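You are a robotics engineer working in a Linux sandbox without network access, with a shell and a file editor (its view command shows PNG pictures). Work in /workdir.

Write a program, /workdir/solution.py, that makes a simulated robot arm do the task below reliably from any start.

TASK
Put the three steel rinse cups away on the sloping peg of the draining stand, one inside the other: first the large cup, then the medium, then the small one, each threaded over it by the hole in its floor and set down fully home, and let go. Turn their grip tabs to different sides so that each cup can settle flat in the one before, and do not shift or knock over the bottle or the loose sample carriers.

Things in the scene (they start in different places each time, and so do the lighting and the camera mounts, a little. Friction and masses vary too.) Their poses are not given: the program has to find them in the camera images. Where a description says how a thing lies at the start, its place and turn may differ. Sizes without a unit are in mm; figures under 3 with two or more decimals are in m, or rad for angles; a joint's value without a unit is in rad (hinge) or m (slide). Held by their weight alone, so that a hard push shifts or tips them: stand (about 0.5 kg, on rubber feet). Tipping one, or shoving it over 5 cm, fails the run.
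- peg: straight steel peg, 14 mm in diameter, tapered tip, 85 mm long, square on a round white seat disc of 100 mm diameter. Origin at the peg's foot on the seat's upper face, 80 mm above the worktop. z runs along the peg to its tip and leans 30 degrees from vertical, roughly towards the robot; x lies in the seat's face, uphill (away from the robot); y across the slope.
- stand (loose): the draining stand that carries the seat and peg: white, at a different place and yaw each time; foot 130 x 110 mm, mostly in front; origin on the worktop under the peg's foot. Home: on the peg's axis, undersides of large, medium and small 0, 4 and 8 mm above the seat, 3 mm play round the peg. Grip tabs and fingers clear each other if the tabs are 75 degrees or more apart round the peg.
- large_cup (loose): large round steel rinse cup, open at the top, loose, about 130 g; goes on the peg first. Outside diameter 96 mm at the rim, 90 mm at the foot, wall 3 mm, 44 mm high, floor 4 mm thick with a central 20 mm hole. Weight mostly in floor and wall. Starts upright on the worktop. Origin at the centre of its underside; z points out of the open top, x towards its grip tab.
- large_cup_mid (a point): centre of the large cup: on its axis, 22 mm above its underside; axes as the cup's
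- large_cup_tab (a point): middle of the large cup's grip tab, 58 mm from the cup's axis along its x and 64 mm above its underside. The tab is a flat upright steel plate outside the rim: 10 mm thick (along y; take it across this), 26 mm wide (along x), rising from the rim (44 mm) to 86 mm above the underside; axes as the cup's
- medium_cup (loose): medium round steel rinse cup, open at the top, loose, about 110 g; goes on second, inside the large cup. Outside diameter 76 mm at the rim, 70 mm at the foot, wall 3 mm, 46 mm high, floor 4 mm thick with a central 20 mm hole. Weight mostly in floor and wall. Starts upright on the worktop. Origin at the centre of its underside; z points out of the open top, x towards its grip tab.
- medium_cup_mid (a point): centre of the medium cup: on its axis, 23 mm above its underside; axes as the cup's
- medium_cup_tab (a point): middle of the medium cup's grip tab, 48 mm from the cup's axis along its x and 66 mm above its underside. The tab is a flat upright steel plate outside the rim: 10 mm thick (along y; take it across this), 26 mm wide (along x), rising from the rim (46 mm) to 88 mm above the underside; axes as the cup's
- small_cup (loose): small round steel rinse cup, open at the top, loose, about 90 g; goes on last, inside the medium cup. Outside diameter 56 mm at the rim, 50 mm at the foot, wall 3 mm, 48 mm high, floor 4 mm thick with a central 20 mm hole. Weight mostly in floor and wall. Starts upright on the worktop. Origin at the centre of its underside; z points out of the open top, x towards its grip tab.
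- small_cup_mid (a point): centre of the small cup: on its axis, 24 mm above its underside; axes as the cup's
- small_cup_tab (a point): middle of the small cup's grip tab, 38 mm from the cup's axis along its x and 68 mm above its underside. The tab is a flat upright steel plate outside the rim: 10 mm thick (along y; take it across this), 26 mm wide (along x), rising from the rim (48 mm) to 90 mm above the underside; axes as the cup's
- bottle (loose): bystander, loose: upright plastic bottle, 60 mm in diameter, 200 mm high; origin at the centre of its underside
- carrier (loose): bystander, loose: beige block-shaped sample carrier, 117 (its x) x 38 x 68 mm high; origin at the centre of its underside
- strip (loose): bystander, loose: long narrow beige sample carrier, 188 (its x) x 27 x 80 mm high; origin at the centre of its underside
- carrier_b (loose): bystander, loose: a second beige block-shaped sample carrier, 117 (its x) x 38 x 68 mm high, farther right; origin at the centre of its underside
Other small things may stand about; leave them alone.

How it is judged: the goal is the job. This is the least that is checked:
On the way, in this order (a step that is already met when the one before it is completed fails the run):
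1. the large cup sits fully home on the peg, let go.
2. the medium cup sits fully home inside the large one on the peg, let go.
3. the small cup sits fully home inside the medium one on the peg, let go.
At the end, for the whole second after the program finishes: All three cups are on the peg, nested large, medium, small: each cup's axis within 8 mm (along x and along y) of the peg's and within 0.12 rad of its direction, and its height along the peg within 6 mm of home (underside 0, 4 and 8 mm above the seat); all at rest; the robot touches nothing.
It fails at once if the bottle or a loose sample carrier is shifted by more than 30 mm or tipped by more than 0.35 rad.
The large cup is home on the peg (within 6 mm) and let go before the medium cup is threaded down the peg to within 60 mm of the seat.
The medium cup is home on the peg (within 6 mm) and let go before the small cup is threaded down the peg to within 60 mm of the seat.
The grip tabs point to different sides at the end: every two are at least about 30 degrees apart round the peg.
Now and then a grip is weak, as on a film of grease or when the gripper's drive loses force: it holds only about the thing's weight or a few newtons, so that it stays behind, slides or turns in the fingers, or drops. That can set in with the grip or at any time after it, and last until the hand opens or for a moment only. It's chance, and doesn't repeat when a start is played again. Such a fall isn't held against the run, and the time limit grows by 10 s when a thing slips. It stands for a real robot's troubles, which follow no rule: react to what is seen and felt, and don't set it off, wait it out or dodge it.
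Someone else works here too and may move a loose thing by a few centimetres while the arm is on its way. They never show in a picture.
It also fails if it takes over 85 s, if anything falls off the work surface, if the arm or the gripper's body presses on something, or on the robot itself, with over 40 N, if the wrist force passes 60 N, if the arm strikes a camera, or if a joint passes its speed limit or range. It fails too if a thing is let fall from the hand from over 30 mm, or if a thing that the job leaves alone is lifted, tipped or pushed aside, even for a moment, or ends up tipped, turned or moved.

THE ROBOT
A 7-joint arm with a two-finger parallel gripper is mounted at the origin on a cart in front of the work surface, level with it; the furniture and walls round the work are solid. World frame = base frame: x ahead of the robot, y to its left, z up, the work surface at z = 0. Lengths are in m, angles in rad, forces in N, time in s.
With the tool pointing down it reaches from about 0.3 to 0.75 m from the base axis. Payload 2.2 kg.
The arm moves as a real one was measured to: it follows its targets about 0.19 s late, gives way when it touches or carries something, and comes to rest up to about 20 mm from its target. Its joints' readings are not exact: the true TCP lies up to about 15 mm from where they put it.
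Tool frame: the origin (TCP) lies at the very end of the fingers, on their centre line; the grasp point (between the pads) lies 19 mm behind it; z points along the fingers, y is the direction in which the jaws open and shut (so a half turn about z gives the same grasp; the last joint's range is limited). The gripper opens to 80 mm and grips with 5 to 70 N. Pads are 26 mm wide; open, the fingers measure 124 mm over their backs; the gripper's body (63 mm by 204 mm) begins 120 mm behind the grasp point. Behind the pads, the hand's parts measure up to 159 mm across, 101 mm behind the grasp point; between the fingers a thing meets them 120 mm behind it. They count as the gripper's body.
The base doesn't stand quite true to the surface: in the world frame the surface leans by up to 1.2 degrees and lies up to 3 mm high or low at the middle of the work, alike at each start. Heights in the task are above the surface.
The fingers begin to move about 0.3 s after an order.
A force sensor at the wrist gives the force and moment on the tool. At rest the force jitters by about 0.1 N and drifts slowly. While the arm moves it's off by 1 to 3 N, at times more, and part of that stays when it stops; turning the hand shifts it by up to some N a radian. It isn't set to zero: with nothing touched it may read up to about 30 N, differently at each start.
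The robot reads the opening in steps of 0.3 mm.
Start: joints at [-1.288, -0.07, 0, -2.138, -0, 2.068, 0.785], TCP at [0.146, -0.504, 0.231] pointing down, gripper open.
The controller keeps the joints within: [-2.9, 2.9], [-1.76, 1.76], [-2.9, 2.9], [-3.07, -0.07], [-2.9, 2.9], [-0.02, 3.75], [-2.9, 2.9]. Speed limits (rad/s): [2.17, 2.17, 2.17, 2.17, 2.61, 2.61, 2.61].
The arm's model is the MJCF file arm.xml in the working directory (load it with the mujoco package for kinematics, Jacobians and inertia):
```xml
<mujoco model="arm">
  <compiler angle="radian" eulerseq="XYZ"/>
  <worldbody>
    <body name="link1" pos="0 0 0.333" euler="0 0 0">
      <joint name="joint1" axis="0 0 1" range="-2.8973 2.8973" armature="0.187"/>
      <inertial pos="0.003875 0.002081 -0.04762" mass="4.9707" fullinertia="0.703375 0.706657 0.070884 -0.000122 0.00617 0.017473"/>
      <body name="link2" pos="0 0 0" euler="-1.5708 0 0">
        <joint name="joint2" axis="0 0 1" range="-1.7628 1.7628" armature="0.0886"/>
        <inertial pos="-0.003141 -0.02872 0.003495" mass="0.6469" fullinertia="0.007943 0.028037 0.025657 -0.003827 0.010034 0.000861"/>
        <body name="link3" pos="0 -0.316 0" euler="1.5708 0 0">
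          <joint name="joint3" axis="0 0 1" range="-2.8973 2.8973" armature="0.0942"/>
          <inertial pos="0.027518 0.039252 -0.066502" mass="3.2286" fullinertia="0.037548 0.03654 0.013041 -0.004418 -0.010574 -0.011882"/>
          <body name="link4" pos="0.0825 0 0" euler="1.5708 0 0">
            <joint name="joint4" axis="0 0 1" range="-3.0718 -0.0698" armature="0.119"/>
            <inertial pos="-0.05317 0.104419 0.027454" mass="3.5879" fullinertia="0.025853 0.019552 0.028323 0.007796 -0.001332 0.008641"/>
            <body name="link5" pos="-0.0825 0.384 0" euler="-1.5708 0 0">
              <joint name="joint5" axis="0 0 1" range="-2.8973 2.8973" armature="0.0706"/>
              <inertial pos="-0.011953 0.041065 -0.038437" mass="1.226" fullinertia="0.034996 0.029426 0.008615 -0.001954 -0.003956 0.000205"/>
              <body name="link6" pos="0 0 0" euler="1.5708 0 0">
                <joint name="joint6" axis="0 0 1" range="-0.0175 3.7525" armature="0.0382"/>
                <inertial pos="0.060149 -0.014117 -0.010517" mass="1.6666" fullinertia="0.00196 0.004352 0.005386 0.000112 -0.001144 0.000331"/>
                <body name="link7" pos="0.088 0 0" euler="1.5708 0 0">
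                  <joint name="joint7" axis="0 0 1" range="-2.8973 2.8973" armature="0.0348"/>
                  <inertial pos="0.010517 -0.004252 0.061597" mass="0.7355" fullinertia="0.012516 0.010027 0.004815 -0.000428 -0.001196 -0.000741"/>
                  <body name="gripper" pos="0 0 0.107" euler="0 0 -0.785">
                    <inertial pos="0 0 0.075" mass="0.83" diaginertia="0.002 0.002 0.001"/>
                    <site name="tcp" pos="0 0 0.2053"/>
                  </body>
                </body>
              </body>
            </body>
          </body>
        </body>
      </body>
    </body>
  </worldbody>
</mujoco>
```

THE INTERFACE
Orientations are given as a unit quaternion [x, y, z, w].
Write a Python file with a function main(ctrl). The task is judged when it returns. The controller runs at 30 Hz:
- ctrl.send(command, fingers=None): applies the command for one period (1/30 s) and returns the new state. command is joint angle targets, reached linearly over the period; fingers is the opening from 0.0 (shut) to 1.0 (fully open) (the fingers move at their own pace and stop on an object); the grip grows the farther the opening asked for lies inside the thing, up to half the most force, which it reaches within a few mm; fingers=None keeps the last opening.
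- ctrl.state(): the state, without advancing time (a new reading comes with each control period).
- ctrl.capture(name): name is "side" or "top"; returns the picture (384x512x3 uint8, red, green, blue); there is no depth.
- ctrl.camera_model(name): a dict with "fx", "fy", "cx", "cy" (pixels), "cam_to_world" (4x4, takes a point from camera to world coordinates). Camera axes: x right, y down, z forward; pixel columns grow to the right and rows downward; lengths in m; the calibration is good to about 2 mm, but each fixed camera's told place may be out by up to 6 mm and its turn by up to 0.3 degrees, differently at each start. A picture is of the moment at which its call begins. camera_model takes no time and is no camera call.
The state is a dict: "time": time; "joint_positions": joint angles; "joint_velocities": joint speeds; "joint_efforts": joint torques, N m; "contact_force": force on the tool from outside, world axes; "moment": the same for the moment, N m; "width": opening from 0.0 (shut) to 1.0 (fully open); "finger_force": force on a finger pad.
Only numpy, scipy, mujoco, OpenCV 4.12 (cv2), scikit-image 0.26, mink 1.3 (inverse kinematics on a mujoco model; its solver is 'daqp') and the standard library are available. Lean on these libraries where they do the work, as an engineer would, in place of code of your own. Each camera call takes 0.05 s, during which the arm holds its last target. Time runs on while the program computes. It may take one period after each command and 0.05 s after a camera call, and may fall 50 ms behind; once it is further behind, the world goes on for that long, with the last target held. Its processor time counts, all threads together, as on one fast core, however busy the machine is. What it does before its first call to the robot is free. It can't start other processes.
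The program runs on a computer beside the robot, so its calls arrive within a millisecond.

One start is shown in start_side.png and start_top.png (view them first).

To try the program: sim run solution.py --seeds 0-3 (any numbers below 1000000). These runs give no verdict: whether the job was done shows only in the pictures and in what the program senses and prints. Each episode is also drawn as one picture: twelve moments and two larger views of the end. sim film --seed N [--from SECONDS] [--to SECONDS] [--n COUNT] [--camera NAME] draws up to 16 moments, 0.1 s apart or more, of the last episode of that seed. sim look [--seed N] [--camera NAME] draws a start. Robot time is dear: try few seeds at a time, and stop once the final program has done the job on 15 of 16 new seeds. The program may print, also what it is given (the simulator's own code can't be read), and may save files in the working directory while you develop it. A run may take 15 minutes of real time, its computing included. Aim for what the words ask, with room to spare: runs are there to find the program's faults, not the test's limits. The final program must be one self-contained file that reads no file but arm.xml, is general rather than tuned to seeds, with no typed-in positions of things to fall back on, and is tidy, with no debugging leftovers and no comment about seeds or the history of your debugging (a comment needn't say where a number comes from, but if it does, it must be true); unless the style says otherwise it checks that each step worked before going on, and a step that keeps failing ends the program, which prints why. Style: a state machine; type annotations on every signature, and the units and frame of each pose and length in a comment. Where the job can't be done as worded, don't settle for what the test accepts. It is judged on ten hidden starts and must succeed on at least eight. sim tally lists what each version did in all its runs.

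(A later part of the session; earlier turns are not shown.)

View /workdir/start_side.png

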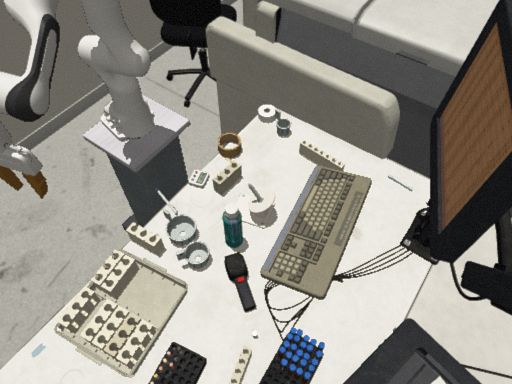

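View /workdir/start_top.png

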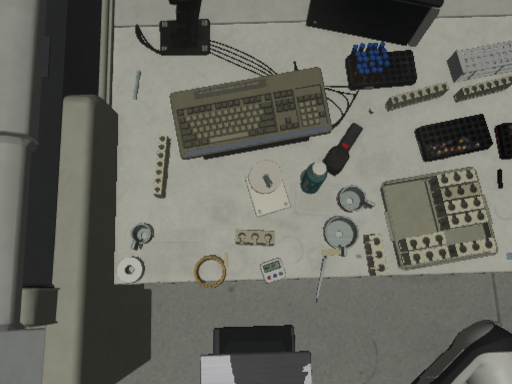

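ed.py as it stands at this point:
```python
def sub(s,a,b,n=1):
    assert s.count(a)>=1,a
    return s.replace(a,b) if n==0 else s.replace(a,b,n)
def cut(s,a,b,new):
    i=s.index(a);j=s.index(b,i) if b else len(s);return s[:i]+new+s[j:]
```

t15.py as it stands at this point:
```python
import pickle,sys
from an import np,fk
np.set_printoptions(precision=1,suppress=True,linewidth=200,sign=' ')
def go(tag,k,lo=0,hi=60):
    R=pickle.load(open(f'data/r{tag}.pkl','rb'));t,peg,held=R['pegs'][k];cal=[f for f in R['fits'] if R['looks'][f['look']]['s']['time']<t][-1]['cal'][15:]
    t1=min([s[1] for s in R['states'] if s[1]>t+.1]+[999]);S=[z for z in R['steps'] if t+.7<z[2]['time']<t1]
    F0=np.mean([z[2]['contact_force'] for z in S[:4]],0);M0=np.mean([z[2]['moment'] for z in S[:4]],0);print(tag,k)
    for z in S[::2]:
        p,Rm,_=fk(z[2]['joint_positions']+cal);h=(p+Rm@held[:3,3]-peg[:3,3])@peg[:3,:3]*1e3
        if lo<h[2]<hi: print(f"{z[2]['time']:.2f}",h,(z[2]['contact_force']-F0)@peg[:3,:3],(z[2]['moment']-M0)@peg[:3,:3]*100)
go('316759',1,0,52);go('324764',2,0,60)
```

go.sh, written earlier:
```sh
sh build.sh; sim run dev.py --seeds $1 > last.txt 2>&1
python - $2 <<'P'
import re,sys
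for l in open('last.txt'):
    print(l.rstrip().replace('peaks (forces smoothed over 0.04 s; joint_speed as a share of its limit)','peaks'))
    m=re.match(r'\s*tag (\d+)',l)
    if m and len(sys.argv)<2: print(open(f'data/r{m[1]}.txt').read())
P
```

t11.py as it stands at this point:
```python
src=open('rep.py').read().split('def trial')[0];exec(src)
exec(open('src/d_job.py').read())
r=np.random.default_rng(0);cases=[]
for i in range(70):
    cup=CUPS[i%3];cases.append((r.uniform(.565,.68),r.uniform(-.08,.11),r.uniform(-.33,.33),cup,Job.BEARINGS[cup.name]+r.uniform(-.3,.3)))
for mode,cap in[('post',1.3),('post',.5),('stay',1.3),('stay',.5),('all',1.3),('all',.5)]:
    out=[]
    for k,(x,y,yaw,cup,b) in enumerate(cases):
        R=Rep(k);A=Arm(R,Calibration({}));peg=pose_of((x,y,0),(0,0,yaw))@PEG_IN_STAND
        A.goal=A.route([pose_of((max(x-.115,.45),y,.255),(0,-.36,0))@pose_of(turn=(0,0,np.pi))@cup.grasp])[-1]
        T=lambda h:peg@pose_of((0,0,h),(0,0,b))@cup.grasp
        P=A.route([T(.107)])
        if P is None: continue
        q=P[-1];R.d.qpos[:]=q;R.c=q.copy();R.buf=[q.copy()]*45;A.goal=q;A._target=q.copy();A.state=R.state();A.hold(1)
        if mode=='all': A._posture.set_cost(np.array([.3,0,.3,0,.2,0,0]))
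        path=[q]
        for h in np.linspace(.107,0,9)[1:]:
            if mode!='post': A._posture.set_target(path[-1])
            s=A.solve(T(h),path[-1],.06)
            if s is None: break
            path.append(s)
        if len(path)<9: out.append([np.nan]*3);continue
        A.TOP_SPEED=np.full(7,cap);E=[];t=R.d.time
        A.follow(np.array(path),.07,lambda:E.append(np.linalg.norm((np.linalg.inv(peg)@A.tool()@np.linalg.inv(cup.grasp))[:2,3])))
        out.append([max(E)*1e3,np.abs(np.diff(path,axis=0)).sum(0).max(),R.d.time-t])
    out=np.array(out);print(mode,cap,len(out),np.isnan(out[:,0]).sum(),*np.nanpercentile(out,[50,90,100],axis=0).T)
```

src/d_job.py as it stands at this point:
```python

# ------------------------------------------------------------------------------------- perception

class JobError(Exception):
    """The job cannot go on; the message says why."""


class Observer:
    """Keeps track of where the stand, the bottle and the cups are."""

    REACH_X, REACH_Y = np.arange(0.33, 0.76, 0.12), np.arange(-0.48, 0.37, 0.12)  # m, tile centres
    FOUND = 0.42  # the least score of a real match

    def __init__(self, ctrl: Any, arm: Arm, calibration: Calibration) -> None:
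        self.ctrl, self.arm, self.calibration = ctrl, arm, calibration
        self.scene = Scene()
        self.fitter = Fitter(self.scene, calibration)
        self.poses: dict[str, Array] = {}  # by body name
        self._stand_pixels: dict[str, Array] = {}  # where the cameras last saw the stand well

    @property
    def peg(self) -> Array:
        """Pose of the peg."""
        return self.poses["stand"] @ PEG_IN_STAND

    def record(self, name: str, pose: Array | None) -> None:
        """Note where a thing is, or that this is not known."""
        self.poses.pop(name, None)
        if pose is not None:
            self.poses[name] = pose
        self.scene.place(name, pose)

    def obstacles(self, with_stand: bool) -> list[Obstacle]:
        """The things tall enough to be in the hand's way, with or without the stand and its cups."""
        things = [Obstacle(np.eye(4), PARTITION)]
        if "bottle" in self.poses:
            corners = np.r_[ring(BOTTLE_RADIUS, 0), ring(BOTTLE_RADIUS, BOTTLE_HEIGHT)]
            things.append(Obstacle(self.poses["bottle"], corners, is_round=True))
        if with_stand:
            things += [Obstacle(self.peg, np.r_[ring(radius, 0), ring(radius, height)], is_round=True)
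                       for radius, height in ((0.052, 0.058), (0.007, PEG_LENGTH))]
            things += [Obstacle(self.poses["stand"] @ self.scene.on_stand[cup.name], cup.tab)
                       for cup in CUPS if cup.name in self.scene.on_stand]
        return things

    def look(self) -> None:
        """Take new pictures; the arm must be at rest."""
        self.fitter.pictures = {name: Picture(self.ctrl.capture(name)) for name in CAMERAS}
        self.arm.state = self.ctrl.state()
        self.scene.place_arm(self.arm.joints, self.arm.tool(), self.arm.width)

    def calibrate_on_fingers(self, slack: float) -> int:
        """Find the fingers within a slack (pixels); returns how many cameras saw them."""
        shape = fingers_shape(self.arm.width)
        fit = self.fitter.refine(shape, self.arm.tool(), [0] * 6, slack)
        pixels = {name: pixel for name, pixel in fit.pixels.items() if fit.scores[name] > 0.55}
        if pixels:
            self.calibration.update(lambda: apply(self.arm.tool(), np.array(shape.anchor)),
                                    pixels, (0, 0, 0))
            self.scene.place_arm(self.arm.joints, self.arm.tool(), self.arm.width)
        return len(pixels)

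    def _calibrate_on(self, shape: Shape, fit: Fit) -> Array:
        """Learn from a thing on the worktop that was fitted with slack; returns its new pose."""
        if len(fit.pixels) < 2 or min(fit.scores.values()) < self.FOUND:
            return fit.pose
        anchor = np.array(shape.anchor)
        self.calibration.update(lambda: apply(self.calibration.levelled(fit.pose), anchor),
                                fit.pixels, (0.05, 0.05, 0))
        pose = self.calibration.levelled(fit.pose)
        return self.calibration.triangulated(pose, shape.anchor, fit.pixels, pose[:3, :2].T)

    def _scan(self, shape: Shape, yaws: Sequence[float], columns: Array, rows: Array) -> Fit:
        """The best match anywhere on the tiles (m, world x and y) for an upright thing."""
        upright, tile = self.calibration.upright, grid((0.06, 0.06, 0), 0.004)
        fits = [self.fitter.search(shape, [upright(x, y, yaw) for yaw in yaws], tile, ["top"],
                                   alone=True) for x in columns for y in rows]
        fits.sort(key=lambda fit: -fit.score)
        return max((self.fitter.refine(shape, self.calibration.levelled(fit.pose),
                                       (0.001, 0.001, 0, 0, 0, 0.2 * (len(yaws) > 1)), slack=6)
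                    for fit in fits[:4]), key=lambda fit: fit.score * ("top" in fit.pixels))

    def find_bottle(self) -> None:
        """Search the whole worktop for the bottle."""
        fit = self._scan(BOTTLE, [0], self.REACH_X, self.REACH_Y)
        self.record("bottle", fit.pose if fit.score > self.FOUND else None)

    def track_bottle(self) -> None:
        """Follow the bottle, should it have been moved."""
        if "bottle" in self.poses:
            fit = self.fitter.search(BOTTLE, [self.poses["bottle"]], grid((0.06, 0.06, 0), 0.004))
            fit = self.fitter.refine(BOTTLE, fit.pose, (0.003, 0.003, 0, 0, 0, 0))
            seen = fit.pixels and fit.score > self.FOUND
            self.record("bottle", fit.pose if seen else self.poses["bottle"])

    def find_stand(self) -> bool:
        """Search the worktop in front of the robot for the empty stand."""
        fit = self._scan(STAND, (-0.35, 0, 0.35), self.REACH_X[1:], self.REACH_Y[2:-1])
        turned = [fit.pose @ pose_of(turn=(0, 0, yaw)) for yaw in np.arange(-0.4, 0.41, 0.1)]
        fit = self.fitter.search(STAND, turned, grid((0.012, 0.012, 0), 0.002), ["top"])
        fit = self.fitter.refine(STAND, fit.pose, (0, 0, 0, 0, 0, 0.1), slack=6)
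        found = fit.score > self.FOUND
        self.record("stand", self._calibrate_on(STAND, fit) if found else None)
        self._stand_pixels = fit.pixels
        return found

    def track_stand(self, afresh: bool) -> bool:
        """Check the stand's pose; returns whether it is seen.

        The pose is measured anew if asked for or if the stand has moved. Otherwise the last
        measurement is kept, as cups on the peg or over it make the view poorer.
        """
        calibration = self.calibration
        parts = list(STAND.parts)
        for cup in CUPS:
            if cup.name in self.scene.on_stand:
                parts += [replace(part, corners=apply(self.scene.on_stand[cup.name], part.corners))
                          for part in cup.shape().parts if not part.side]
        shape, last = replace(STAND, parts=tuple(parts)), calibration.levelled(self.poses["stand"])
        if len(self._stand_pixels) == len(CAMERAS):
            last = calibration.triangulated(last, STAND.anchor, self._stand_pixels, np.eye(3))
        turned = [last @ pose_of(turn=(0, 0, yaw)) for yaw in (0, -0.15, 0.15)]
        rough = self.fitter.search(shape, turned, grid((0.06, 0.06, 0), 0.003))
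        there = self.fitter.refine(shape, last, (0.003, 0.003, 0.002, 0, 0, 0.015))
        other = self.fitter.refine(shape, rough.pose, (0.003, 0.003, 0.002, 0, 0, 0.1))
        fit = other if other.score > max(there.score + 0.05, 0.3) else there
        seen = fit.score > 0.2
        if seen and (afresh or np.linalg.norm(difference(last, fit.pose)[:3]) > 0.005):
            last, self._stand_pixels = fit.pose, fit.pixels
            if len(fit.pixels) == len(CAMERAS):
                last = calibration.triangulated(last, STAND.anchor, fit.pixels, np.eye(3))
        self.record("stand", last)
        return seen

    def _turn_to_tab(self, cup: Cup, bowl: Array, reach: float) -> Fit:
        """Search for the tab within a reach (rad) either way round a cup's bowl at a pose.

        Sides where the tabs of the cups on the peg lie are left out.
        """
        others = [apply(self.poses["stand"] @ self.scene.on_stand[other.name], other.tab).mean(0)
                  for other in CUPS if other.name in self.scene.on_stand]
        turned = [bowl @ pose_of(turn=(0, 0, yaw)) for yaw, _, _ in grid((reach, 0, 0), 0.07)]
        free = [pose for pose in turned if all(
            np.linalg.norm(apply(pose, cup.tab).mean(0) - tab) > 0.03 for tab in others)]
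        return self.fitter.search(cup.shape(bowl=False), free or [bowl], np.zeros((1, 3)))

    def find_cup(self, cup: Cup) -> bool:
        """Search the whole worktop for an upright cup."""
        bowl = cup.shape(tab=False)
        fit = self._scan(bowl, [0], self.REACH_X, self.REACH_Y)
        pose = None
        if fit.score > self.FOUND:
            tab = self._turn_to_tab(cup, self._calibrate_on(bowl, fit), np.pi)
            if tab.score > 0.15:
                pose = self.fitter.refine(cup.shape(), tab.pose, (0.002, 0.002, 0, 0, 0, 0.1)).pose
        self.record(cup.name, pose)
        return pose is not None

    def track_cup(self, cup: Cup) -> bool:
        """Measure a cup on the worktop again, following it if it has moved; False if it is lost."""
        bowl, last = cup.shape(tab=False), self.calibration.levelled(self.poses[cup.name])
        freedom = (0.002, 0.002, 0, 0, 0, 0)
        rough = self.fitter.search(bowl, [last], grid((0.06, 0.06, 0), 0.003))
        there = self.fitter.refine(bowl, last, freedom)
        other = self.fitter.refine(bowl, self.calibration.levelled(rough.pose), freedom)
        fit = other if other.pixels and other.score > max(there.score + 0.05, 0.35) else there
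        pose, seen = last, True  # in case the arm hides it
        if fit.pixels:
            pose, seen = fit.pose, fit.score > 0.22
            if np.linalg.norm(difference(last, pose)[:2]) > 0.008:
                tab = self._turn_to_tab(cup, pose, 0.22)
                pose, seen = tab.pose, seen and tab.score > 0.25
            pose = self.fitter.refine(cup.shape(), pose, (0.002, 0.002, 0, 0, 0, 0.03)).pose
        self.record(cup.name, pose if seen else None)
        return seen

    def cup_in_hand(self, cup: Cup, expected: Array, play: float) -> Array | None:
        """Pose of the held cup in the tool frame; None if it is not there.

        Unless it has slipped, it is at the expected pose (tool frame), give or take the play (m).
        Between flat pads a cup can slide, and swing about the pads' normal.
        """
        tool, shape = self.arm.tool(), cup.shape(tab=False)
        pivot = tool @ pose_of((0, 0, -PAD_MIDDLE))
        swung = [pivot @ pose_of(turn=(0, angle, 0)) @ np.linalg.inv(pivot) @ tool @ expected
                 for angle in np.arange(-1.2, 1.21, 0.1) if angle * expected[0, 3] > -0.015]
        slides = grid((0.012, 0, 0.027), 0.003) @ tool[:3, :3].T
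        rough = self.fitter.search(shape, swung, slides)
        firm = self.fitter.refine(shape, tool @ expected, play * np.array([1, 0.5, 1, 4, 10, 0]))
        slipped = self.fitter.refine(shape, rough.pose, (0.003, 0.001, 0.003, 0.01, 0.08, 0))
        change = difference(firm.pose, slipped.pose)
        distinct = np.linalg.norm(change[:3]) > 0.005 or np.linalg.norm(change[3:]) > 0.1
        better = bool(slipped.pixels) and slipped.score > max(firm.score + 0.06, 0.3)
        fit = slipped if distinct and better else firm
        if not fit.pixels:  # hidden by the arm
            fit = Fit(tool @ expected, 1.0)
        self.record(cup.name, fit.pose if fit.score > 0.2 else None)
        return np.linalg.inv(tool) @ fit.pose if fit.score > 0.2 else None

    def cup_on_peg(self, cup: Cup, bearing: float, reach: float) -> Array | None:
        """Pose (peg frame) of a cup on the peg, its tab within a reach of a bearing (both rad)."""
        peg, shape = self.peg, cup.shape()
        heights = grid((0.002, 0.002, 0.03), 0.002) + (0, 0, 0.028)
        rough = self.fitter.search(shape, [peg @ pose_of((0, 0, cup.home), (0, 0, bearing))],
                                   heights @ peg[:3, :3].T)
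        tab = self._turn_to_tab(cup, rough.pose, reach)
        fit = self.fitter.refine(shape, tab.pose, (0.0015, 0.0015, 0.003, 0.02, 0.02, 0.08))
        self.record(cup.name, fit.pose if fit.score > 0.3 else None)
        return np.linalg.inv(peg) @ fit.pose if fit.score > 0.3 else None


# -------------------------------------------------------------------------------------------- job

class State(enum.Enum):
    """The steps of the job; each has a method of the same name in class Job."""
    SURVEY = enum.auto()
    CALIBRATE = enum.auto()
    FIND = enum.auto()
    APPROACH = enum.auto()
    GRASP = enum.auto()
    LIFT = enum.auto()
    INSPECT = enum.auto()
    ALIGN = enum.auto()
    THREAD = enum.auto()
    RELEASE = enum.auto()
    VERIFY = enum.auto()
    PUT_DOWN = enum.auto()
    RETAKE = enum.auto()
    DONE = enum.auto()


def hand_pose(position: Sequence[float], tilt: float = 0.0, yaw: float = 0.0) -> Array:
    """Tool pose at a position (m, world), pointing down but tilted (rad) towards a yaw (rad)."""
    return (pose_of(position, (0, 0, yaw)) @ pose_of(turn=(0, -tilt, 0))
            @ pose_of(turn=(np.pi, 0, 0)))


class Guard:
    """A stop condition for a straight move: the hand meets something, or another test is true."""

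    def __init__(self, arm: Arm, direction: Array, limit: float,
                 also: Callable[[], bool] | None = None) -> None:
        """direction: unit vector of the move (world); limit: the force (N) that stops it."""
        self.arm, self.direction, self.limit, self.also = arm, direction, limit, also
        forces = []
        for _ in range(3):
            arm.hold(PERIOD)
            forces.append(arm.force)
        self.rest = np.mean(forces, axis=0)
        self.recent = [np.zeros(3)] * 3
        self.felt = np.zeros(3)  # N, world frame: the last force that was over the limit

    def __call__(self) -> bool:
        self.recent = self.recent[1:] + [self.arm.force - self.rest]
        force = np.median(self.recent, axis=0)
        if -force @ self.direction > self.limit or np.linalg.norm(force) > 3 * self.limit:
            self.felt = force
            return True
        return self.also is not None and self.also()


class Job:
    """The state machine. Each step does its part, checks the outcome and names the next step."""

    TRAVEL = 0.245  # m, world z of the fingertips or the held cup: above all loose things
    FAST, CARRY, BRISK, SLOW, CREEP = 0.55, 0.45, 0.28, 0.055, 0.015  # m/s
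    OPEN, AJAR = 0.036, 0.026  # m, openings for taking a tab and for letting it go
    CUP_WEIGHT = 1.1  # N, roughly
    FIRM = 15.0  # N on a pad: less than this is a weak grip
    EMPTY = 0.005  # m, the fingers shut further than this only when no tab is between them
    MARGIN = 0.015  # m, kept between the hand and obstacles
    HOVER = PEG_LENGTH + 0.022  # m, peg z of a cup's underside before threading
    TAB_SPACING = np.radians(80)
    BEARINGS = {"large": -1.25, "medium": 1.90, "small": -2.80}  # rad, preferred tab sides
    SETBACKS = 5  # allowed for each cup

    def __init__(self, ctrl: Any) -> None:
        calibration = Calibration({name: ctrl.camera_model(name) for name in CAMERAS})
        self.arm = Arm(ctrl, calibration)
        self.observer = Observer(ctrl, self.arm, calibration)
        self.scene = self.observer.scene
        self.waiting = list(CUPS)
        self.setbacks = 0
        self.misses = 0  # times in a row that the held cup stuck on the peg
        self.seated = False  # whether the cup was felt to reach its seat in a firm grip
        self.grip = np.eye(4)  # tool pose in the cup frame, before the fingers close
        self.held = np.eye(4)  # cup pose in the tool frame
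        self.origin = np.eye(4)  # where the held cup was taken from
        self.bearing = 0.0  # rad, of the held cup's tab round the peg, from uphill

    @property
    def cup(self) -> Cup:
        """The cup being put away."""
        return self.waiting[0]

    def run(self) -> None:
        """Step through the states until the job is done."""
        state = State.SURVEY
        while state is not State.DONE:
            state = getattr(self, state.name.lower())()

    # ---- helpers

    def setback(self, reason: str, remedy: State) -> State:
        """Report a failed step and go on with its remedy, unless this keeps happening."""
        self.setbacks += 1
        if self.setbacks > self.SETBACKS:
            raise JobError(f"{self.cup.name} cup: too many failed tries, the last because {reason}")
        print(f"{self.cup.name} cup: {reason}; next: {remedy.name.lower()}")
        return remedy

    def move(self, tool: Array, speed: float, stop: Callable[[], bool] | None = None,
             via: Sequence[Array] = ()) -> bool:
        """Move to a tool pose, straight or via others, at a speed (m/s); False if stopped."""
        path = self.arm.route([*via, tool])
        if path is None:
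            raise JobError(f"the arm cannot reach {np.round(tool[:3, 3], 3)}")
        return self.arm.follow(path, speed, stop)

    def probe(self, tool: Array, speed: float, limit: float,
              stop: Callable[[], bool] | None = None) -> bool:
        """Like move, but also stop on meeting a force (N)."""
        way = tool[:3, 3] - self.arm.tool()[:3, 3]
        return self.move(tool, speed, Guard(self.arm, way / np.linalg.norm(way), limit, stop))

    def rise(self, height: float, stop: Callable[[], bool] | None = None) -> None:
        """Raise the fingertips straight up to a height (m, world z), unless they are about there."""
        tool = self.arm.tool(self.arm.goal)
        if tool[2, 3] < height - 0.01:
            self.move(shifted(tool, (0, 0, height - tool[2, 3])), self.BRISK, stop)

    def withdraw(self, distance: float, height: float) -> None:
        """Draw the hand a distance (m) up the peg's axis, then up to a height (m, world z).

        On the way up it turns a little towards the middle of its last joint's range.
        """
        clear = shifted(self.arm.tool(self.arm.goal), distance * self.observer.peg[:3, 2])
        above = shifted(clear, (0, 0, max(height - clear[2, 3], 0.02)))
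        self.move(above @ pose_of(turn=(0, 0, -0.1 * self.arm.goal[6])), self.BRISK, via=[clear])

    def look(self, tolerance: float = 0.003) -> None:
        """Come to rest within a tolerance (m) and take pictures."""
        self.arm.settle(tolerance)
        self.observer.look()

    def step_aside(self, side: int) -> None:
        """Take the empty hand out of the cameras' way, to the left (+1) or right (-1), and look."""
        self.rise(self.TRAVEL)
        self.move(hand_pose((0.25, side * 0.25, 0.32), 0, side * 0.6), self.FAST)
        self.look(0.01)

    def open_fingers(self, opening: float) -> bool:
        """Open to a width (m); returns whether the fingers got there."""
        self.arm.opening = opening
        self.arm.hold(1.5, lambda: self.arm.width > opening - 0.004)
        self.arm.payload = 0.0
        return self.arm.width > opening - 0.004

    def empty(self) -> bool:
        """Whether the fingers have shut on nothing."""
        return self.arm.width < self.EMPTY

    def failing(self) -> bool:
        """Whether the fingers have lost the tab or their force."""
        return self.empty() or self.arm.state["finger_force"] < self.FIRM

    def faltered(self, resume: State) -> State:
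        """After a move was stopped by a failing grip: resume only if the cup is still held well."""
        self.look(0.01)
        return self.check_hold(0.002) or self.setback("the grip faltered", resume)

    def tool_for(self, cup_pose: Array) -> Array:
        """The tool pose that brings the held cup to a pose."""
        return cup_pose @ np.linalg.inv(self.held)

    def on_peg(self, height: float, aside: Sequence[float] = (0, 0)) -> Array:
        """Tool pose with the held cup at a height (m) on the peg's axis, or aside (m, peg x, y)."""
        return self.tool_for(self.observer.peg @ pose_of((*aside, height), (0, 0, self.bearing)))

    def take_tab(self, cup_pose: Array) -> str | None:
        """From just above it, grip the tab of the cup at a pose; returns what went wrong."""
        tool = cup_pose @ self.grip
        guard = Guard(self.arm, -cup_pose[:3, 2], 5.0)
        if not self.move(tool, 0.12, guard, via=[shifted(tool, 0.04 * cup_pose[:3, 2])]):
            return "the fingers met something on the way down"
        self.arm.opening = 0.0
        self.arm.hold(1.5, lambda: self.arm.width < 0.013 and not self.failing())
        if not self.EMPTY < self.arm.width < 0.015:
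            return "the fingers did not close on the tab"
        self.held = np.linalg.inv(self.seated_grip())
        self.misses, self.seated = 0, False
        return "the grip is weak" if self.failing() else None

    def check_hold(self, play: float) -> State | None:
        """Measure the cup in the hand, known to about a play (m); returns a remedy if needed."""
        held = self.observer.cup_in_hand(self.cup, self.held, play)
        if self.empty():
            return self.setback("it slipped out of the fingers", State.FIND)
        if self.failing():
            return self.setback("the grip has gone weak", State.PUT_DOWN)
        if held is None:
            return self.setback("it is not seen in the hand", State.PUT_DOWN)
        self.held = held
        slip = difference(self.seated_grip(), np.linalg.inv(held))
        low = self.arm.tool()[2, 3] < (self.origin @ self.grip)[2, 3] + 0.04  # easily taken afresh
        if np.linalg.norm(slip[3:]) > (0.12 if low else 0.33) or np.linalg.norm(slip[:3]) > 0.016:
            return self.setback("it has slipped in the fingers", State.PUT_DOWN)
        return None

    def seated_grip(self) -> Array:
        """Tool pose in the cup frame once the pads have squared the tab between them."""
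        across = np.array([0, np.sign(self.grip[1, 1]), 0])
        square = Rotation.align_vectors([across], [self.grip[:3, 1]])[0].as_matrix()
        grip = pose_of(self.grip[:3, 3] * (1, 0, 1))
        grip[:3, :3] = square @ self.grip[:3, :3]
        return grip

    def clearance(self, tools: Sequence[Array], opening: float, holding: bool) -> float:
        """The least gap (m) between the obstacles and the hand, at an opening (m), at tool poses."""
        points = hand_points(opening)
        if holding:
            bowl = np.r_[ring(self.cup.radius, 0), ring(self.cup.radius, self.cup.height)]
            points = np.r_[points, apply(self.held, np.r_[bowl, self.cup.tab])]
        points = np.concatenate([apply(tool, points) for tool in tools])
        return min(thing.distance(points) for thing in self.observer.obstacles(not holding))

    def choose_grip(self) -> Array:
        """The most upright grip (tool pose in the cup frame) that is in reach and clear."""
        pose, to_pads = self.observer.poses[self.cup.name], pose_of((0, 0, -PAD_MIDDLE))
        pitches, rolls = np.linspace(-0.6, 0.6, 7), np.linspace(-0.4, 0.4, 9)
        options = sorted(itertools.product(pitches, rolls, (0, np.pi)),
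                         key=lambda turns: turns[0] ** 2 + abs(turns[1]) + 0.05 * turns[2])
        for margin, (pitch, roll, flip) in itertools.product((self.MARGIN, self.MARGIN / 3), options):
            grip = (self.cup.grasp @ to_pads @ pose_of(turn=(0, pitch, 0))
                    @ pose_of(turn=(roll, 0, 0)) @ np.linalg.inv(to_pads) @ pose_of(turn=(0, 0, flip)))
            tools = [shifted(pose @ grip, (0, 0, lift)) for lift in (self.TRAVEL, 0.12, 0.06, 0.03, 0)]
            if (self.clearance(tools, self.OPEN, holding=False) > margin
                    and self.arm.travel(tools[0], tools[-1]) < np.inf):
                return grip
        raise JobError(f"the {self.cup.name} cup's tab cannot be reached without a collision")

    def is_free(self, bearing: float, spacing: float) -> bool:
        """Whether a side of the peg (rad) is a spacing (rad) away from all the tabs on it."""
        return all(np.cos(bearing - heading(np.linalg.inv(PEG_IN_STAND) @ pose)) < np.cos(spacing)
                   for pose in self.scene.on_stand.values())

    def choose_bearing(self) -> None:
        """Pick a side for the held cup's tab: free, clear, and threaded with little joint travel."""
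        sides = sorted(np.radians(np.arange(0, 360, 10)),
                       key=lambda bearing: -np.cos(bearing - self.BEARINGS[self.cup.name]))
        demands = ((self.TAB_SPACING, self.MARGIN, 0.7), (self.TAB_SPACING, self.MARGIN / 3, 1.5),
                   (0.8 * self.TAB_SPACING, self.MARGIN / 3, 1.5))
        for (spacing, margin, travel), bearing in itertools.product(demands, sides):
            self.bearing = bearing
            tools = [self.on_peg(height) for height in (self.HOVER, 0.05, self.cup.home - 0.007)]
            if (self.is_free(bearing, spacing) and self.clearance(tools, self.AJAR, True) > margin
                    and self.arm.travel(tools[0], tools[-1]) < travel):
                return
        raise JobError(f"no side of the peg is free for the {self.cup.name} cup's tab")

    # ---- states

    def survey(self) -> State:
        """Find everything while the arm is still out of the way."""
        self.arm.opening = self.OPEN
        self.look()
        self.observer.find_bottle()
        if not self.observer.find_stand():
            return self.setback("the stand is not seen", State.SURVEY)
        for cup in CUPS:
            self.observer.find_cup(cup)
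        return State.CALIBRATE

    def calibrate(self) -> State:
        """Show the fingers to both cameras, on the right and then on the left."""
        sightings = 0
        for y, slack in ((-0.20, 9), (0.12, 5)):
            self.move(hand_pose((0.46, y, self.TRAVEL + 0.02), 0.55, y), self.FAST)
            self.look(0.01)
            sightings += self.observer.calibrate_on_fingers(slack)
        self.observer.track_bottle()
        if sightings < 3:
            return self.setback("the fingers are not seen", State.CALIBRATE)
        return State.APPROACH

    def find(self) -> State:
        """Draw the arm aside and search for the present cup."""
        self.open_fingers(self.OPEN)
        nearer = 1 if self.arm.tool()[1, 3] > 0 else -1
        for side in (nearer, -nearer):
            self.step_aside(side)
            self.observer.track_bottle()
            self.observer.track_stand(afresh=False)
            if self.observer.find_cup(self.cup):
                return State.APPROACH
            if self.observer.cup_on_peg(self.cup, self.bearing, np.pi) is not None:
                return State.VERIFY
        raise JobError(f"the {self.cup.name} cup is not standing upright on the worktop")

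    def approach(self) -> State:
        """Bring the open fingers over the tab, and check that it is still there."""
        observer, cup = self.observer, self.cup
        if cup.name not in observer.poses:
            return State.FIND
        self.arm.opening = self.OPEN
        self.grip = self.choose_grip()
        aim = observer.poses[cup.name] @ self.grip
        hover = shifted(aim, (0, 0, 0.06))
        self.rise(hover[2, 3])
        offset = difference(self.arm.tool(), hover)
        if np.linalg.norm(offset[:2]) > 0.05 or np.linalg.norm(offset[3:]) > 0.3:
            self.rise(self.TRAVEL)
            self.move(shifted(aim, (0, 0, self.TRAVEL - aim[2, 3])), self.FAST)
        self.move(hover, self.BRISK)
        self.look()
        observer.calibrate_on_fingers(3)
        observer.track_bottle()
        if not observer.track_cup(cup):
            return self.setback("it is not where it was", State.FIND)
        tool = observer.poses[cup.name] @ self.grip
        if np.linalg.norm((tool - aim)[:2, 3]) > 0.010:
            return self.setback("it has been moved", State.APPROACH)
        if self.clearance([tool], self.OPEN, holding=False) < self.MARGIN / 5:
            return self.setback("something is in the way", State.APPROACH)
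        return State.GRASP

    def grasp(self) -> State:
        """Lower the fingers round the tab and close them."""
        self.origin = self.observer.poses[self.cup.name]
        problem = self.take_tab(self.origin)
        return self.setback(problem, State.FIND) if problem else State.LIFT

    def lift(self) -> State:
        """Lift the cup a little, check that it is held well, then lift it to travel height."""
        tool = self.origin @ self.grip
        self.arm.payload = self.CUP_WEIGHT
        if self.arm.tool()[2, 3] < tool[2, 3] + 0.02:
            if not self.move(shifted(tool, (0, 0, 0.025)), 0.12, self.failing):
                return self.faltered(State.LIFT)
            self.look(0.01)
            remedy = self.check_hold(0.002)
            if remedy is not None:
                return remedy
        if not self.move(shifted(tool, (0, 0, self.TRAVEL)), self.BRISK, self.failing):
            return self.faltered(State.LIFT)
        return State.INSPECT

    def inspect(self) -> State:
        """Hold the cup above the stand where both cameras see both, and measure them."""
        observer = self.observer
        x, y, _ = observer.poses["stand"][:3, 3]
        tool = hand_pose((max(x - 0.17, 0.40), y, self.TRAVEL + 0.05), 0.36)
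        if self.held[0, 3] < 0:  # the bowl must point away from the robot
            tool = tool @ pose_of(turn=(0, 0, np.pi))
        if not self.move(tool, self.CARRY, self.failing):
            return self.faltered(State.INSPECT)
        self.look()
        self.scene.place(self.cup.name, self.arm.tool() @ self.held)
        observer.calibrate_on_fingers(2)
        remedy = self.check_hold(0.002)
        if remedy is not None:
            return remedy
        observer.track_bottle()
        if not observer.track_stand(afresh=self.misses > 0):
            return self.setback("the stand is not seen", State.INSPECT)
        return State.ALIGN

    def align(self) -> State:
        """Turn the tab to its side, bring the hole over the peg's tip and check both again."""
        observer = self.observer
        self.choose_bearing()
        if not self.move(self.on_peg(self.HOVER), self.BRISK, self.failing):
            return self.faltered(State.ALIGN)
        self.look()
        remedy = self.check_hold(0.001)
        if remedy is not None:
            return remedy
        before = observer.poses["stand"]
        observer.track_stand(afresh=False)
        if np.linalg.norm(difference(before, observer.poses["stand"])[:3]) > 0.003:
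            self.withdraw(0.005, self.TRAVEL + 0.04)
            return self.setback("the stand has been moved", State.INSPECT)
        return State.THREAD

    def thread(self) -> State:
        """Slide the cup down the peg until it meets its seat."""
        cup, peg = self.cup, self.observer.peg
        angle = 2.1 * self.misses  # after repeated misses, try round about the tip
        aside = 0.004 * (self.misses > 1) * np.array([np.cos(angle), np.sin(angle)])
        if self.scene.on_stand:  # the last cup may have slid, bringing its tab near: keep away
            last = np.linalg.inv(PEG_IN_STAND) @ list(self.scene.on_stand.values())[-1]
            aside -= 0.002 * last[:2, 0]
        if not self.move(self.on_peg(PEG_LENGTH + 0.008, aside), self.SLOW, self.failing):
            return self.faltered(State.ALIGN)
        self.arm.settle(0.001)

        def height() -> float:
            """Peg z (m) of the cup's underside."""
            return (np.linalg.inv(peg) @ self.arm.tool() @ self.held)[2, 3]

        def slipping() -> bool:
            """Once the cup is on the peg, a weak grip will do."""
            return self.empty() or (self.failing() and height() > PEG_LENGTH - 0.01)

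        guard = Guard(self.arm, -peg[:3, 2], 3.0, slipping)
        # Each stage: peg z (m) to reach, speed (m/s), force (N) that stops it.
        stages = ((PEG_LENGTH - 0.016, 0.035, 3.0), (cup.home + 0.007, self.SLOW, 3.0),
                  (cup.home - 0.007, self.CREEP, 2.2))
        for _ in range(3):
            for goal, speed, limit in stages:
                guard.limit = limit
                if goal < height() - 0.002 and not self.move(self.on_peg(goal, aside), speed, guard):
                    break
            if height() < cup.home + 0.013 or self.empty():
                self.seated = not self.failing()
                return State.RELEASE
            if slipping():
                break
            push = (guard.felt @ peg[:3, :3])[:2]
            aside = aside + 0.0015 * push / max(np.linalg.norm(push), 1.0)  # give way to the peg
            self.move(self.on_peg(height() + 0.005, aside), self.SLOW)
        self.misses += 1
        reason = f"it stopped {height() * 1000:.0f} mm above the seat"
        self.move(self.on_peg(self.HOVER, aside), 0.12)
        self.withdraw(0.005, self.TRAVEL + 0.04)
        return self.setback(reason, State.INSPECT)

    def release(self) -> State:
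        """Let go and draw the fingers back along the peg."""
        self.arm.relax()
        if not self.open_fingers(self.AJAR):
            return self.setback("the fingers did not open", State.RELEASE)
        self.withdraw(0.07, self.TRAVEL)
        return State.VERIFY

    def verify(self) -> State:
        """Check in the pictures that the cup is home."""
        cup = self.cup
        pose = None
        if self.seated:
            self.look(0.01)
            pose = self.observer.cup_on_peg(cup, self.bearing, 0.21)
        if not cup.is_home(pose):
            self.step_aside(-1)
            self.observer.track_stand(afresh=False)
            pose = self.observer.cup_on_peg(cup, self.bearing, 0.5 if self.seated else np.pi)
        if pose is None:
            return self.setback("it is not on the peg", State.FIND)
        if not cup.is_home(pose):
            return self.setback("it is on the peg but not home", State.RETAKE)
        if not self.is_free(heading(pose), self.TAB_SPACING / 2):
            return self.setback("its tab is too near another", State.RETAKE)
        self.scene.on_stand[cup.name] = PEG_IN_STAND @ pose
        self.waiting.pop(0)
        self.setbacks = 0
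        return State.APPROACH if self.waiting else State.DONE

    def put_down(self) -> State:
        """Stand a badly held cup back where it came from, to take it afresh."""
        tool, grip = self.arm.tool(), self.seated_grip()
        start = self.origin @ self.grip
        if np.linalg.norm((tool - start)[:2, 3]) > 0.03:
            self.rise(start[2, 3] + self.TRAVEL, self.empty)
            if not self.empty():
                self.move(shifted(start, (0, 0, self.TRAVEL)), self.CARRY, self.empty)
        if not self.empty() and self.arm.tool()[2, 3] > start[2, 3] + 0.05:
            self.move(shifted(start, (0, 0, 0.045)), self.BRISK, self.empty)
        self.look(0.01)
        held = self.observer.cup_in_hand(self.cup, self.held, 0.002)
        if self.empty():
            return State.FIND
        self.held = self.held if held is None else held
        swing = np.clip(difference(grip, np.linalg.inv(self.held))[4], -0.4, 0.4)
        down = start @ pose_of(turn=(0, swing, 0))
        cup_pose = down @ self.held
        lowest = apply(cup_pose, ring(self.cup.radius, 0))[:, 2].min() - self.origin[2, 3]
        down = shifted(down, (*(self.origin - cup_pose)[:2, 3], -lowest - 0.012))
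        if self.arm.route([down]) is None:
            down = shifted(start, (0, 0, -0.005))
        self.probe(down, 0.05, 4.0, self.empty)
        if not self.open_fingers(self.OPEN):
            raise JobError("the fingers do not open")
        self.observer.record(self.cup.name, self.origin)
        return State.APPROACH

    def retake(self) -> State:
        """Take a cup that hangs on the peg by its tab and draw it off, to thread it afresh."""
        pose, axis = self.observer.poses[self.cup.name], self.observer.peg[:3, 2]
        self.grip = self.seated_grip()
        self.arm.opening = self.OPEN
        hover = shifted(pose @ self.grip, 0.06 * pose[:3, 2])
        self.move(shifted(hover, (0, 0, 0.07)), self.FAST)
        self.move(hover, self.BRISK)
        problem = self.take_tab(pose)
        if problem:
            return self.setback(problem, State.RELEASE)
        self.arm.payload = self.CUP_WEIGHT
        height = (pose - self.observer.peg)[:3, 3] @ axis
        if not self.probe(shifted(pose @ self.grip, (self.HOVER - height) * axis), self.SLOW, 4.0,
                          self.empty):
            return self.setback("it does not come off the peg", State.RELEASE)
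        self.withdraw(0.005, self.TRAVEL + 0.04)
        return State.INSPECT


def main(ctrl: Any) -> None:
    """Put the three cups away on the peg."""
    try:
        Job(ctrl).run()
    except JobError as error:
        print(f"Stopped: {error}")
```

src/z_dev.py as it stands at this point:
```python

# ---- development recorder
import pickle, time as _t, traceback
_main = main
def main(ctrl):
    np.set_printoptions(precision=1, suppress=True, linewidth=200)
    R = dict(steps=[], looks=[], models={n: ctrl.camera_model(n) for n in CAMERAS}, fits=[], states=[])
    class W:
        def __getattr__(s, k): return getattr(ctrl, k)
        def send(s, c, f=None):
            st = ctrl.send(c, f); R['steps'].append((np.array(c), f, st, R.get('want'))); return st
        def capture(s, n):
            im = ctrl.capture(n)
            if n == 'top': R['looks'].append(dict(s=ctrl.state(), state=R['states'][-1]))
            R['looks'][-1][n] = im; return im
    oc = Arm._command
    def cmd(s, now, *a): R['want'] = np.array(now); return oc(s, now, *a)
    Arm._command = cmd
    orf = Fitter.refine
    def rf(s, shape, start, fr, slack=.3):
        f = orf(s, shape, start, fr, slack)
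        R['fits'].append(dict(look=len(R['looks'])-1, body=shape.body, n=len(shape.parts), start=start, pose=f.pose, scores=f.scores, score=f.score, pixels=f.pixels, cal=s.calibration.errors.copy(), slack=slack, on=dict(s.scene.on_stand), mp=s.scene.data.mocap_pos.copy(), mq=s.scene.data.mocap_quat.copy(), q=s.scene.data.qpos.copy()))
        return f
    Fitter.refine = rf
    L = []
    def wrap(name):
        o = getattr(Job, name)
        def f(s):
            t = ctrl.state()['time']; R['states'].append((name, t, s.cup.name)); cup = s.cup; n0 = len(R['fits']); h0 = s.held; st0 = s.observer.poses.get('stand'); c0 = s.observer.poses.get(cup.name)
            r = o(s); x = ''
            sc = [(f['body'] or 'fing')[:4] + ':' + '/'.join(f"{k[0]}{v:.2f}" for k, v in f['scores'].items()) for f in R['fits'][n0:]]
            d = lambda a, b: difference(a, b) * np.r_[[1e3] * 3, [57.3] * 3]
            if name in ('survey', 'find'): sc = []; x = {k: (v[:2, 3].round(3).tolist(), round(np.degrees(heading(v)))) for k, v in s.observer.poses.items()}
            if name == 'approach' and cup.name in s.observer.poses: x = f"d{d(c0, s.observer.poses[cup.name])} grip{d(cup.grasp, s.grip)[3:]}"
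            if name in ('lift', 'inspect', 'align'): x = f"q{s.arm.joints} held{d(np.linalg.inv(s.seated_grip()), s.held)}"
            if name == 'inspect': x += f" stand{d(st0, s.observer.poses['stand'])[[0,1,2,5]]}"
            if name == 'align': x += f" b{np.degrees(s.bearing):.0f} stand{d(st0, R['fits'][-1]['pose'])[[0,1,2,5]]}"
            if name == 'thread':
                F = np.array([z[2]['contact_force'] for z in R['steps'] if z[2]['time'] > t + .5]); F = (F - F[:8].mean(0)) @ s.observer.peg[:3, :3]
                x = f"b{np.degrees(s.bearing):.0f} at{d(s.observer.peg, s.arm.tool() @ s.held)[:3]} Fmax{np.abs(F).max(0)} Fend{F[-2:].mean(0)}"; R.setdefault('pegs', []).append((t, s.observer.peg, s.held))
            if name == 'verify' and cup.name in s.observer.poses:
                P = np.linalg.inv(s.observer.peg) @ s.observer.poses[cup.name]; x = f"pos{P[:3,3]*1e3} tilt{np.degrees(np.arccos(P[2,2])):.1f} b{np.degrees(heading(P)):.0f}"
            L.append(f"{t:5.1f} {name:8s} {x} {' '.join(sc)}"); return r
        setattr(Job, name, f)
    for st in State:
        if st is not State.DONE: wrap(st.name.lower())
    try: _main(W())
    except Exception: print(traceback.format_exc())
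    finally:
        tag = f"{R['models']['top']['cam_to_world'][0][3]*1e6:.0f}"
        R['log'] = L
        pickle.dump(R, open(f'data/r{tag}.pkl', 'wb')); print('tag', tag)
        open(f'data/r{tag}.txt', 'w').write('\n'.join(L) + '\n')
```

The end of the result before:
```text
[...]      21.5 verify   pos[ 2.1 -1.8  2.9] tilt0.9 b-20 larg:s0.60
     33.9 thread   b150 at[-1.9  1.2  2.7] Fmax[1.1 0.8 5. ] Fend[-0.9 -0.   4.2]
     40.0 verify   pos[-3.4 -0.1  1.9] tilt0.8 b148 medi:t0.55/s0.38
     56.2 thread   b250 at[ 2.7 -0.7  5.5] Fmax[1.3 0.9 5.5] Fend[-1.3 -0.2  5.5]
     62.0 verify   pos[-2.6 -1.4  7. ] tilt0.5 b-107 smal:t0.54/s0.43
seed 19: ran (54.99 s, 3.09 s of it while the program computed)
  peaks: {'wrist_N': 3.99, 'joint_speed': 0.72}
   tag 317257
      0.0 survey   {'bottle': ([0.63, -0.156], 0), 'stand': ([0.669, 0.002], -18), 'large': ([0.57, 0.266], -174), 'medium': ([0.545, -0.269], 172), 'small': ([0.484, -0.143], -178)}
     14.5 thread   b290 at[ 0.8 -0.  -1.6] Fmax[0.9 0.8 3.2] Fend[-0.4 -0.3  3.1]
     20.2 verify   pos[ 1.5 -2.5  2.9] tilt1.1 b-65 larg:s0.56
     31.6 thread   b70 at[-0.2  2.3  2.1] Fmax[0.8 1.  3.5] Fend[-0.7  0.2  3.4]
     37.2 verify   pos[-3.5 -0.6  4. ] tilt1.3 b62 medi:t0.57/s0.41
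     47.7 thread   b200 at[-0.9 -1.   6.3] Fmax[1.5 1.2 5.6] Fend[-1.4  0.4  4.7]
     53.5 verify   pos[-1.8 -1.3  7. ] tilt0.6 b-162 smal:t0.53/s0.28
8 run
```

```bash
cd /workdir; python - <<'E'
from ed import *
s=open('src/d_job.py').read()
s=cut(s,"        heights = grid((0.002","        tab = self._turn_to_tab(cup, rough",'''        resting = peg @ pose_of((-0.002, 0, cup.home), (0, 0, bearing))  # it tends to slide downhill
        heights = grid((0, 0, 0.03), 0.002) + (0, 0, 0.026)
        rough = self.fitter.search(shape, [resting], heights @ peg[:3, :3].T)
''')
open('src/d_job.py','w').write(s)
s=open('src/z_dev.py').read()
s=sub(s,"            st = ctrl.send(c, f);","""            name, t0, cup = R['states'][-1]
            if INJECT.get(cup) and INJECT[cup][0] == name and ctrl.state()['time'] - t0 > INJECT[cup][1]: R['weak'] = INJECT.pop(cup)[2]; print('inject', cup, name, round(ctrl.state()['time'], 1))
            if f: R['weak'] = None
            if R.get('weak'): f = R['weak'] / 80
            st = ctrl.send(c, f);""")
s=sub(s,"_main = main\n","_main = main\nINJECT = {}\n")
open('src/z_dev.py','w').write(s)
E
sed -i "s/^go(.*/go(sys.argv[1],int(sys.argv[2]),0,float(sys.argv[3]))/" t15.py; python t15.py 319987 2 40
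cat > inj.sh <<'E'
cp src/z_dev.py /tmp/z.py; echo "INJECT = $2" >> src/z_dev.py; sh go.sh $1; cp /tmp/z.py src/z_dev.py
E
sh inj.sh 19 "dict(large=('inspect',.3,9.5),medium=('lift',1.0,9.5),small=('thread',1.7,9.5))" | cut -c1-220
```

```text
319987 2
52.88 [  3.5   0.1  39.9] [ 2.8  2.   1.4] [ 59.8 -93.3  -2.5]
52.94 [  3.6   0.1  36.4] [ 2.5  1.8  1.2] [ 59.  -91.1  -2.8]
53.01 [  3.7   0.2  32.7] [ 3.   2.   0.9] [ 56.5 -93.2  -2.4]
53.08 [  3.8   0.2  28.9] [ 3.1  1.3  1. ] [ 59.  -91.4  -2. ]
53.14 [  3.8   0.3  25.1] [ 2.9  1.9  0.3] [ 62.  -93.5  -2.1]
53.21 [  3.9   0.3  21.5] [ 3.3  1.1  0.6] [ 64.2 -95.9  -1.9]
53.27 [  3.9   0.3  18.7] [ 3.4  1.9  0.9] [  63.7 -104.7   -1.3]
53.34 [  3.7   0.2  17.4] [ 2.9  1.7  0.7] [  70.3 -103.4   -1.5]
53.41 [  3.8   0.2  17.2] [ 3.1  2.   1. ] [  67.3 -100.    -2.7]
53.48 [  3.8   0.2  17.2] [ 3.3  2.   1.3] [  65.8 -103.3   -2.4]
53.54 [  3.8   0.2  17.2] [ 3.3  1.9  1.3] [  65.4 -103.9   -2.2]
53.61 [  3.8   0.2  17.2] [ 3.3  2.   1.5] [  63.7 -103.9   -0.9]
53.67 [  3.6   0.1  17. ] [ 3.4  2.2  1.5] [  73.6 -110.7   -1.5]
53.74 [  3.5   0.1  16.6] [ 3.7  1.6  1.4] [  64.2 -118.7   -2.3]
53.81 [  3.7   0.1  16. ] [ 2.9  1.8  1.5] [  70.9 -106.7   -2.8]
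53.88 [  3.7   0.1  15.2] [ 2.6  1.9  1.3] [ 73.8 -98.4  -3.1]
53.94 [  4.    0.2  14.1] [ 2.5  2.1  1.2] [ 68.6 -88.2  -2.8]
54.01 [  4.    0.2  12.9] [ 2.4  1.6  1.1] [ 68.5 -88.1  -3. ]
seed 19: ran (76.87 s, 3.47 s of it while the program computed)
  peaks: {'wrist_N': 6.84, 'joint_speed': 0.72}
  printed:
    inject large inspect 11.4
    large cup: the grip has gone weak; next: put_down
    inject medium lift 37.4
    medium cup: the grip has gone weak; next: put_down
    inject small thread 69.5
    tag 317257
  0.0 survey   {'bottle': ([0.63, -0.156], 0), 'stand': ([0.669, 0.002], -18), 'large': ([0.57, 0.266], -174), 'medium': ([0.545, -0.269], 172), 'small': ([0.484, -0.143], -178)} 
  1.3 calibrate  fing:t0.93/s0.93 fing:t0.90/s0.94 bott:t0.78/s0.76
  4.6 approach d[ 0.1  1.4  2.9 -0.7  0.8 -1.6] grip[0. 0. 0.] fing:s0.79 bott:t0.78/s0.76 larg:s0.59 larg:s0.59 larg:s0.56
  7.2 grasp     
  8.9 lift     q[ 0.5  0.   0.  -1.9 -0.   1.9  1.2] held[ 1.   0.3 -0.2 -0.2 -0.6 -0. ] larg:s0.63 larg:s0.63
 11.1 inspect  q[ 0.1 -0.4  0.  -2.4 -0.   2.3  0.9] held[ 1.   0.3 -0.2 -0.2 -0.6 -0. ] stand[ 0. -0. -0. -0.] larg:t0.82/s0.59 larg:t0.77/s0.58
 12.9 put_down  larg:s0.62 larg:s0.61
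 17.4 approach d[-2.4 -0.2 -0.2  0.  -0.   0.4] grip[0. 0. 0.] fing:s0.81 bott:t0.79/s0.76 larg:s0.61 larg:s0.61 larg:s0.58
 18.9 grasp     
 20.6 lift     q[ 0.5  0.  -0.  -1.9 -0.   1.9  1.2] held[ 0.5  0.3 -0.4 -0.1 -0.1 -0. ] larg:s0.61 larg:s0.61
 22.9 inspect  q[ 0.  -0.5  0.  -2.5  0.   2.4  0.8] held[ 1.2 -0.8 -1.5 -0.2 -0.9  0. ] stand[ 0.8 -0.8  3.7  0. ] fing:t0.91/s0.77 larg:t0.70/s0.58 larg:t0.71/s0.57 bott:t0.79/s0.76 stan:t0.31/s0.57 stan:t0.31/s0.57
 24.4 align    q[-0.1 -0.2  0.1 -2.5 -0.3  2.8 -0.6] held[ 1.7 -1.1 -0.6 -0.3  0.1 -0. ] b290 stand[-1.4  0.4 -1.1  0.3] larg:t0.66/s0.63 larg:t0.67/s0.63 stan:t0.14/s0.51 stan:t0.17/s0.52
 26.0 thread   b290 at[ 0.8  0.1 -1.5] Fmax[0.8 0.6 2.7] Fend[-0.5 -0.4  2.7] 
 30.2 release   
 31.7 verify   pos[-2.4 -0.8  0.4] tilt1.3 b-65 larg:s0.54
 32.0 approach d[ 2.4  2.  -4.1 -0.1  0.1 -1.9] grip[0. 0. 0.] fing:s0.91 bott:t0.80/s0.77 medi:s0.65 medi:s0.66 medi:s0.61
 34.6 grasp     
 36.3 lift     q[-0.5  0.1  0.  -2.1  0.   2.2  0.4] held[-0.1 -0.2  0.7 -0.3  0.1 -0. ] medi:s0.65 medi:s0.64 medi:s0.64 medi:s0.64
 38.9 put_down  medi:s0.67 medi:s0.66
 41.9 approach d[-2.6  1.  -0.4 -0.  -0.  -0.4] grip[0. 0. 0.] fing:s0.90 bott:t0.80/s0.77 medi:s0.66 medi:s0.66 medi:s0.62
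 43.4 grasp     
 45.1 lift     q[-0.5 -0.   0.  -1.9  0.   1.9  0.5] held[-0.5  0.1  0.4 -0.2  0.   0. ] medi:s0.66 medi:s0.66
 47.3 inspect  q[ 0.  -0.5  0.  -2.5  0.   2.4  0.8] held[ 0.2 -0.2  0.9 -0.1 -1.   0. ] stand[-0.2 -0.5 -1.8 -0. ] fing:t0.92/s0.80 medi:t0.69/s0.52 medi:t0.70/s0.51 bott:t0.80/s0.77 stan:t0.54/s0.56 stan:t0.54/s0.56
 48.9 align    q[ 0.1 -0.1  0.  -2.3 -0.5  2.7 -2.7] held[-1.4 -0.5  0.4  0.2 -0.5  0. ] b70 stand[-0.9  0.4 -0.3 -0.2] medi:t0.74/s0.37 medi:t0.76/s0.36 stan:t0.52/s0.54 stan:t0.52/s0.54
 51.7 thread   b70 at[-0.3  2.3  2. ] Fmax[0.8 0.7 3.3] Fend[-0.6  0.1  3.3] 
 55.9 release   
 57.4 verify   pos[-3.3 -0.6  4.6] tilt1.7 b64 medi:t0.58/s0.44
 57.5 approach d[ 2.7  1.  -3.8 -0.1 -0.1 -1.5] grip[0. 0. 0.] fing:s0.92 bott:t0.80/s0.77 smal:s0.62 smal:s0.62 smal:s0.59
 61.1 grasp     
 62.9 lift     q[-0.3 -0.3 -0.  -2.2  0.   1.9  0.4] held[-0.1 -0.   0.1 -0.1 -0.7 -0. ] smal:s0.61 smal:s0.60
 65.0 inspect  q[ 0.  -0.5 -0.  -2.5 -0.   2.4  0.8] held[ 1.2 -0.3 -0.3 -0.2 -1.3  0. ] stand[ 0.1  0.2  0.4 -0. ] fing:t0.93/s0.80 smal:t0.62/s0.49 smal:t0.63/s0.49 bott:t0.80/s0.76 stan:t0.48/s0.51 stan:t0.48/s0.51
 66.4 align    q[-0.1 -0.2  0.1 -2.6 -0.6  2.9  1.3] held[ 1.2  0.2 -0.5 -0.2 -1.4  0. ] b200 stand[-1.5  0.  -1.3  0.5] smal:t0.64/s0.57 smal:t0.64/s0.57 stan:t0.46/s0.46 stan:t0.46/s0.46
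 67.8 thread   b200 at[-0.9 -1.1  6.4] Fmax[1.6 1.3 6.3] Fend[-1.6 -0.   5.7] 
 71.9 release   
 73.5 verify   pos[-1.8  0.8  6.3] tilt1.2 b-158 stan:t0.48/s0.48 stan:t0.47/s0.49 smal:t0.51/s0.42

seed 19 drawn, picture: /workdir/pics/film_36_19.png
1 run
```

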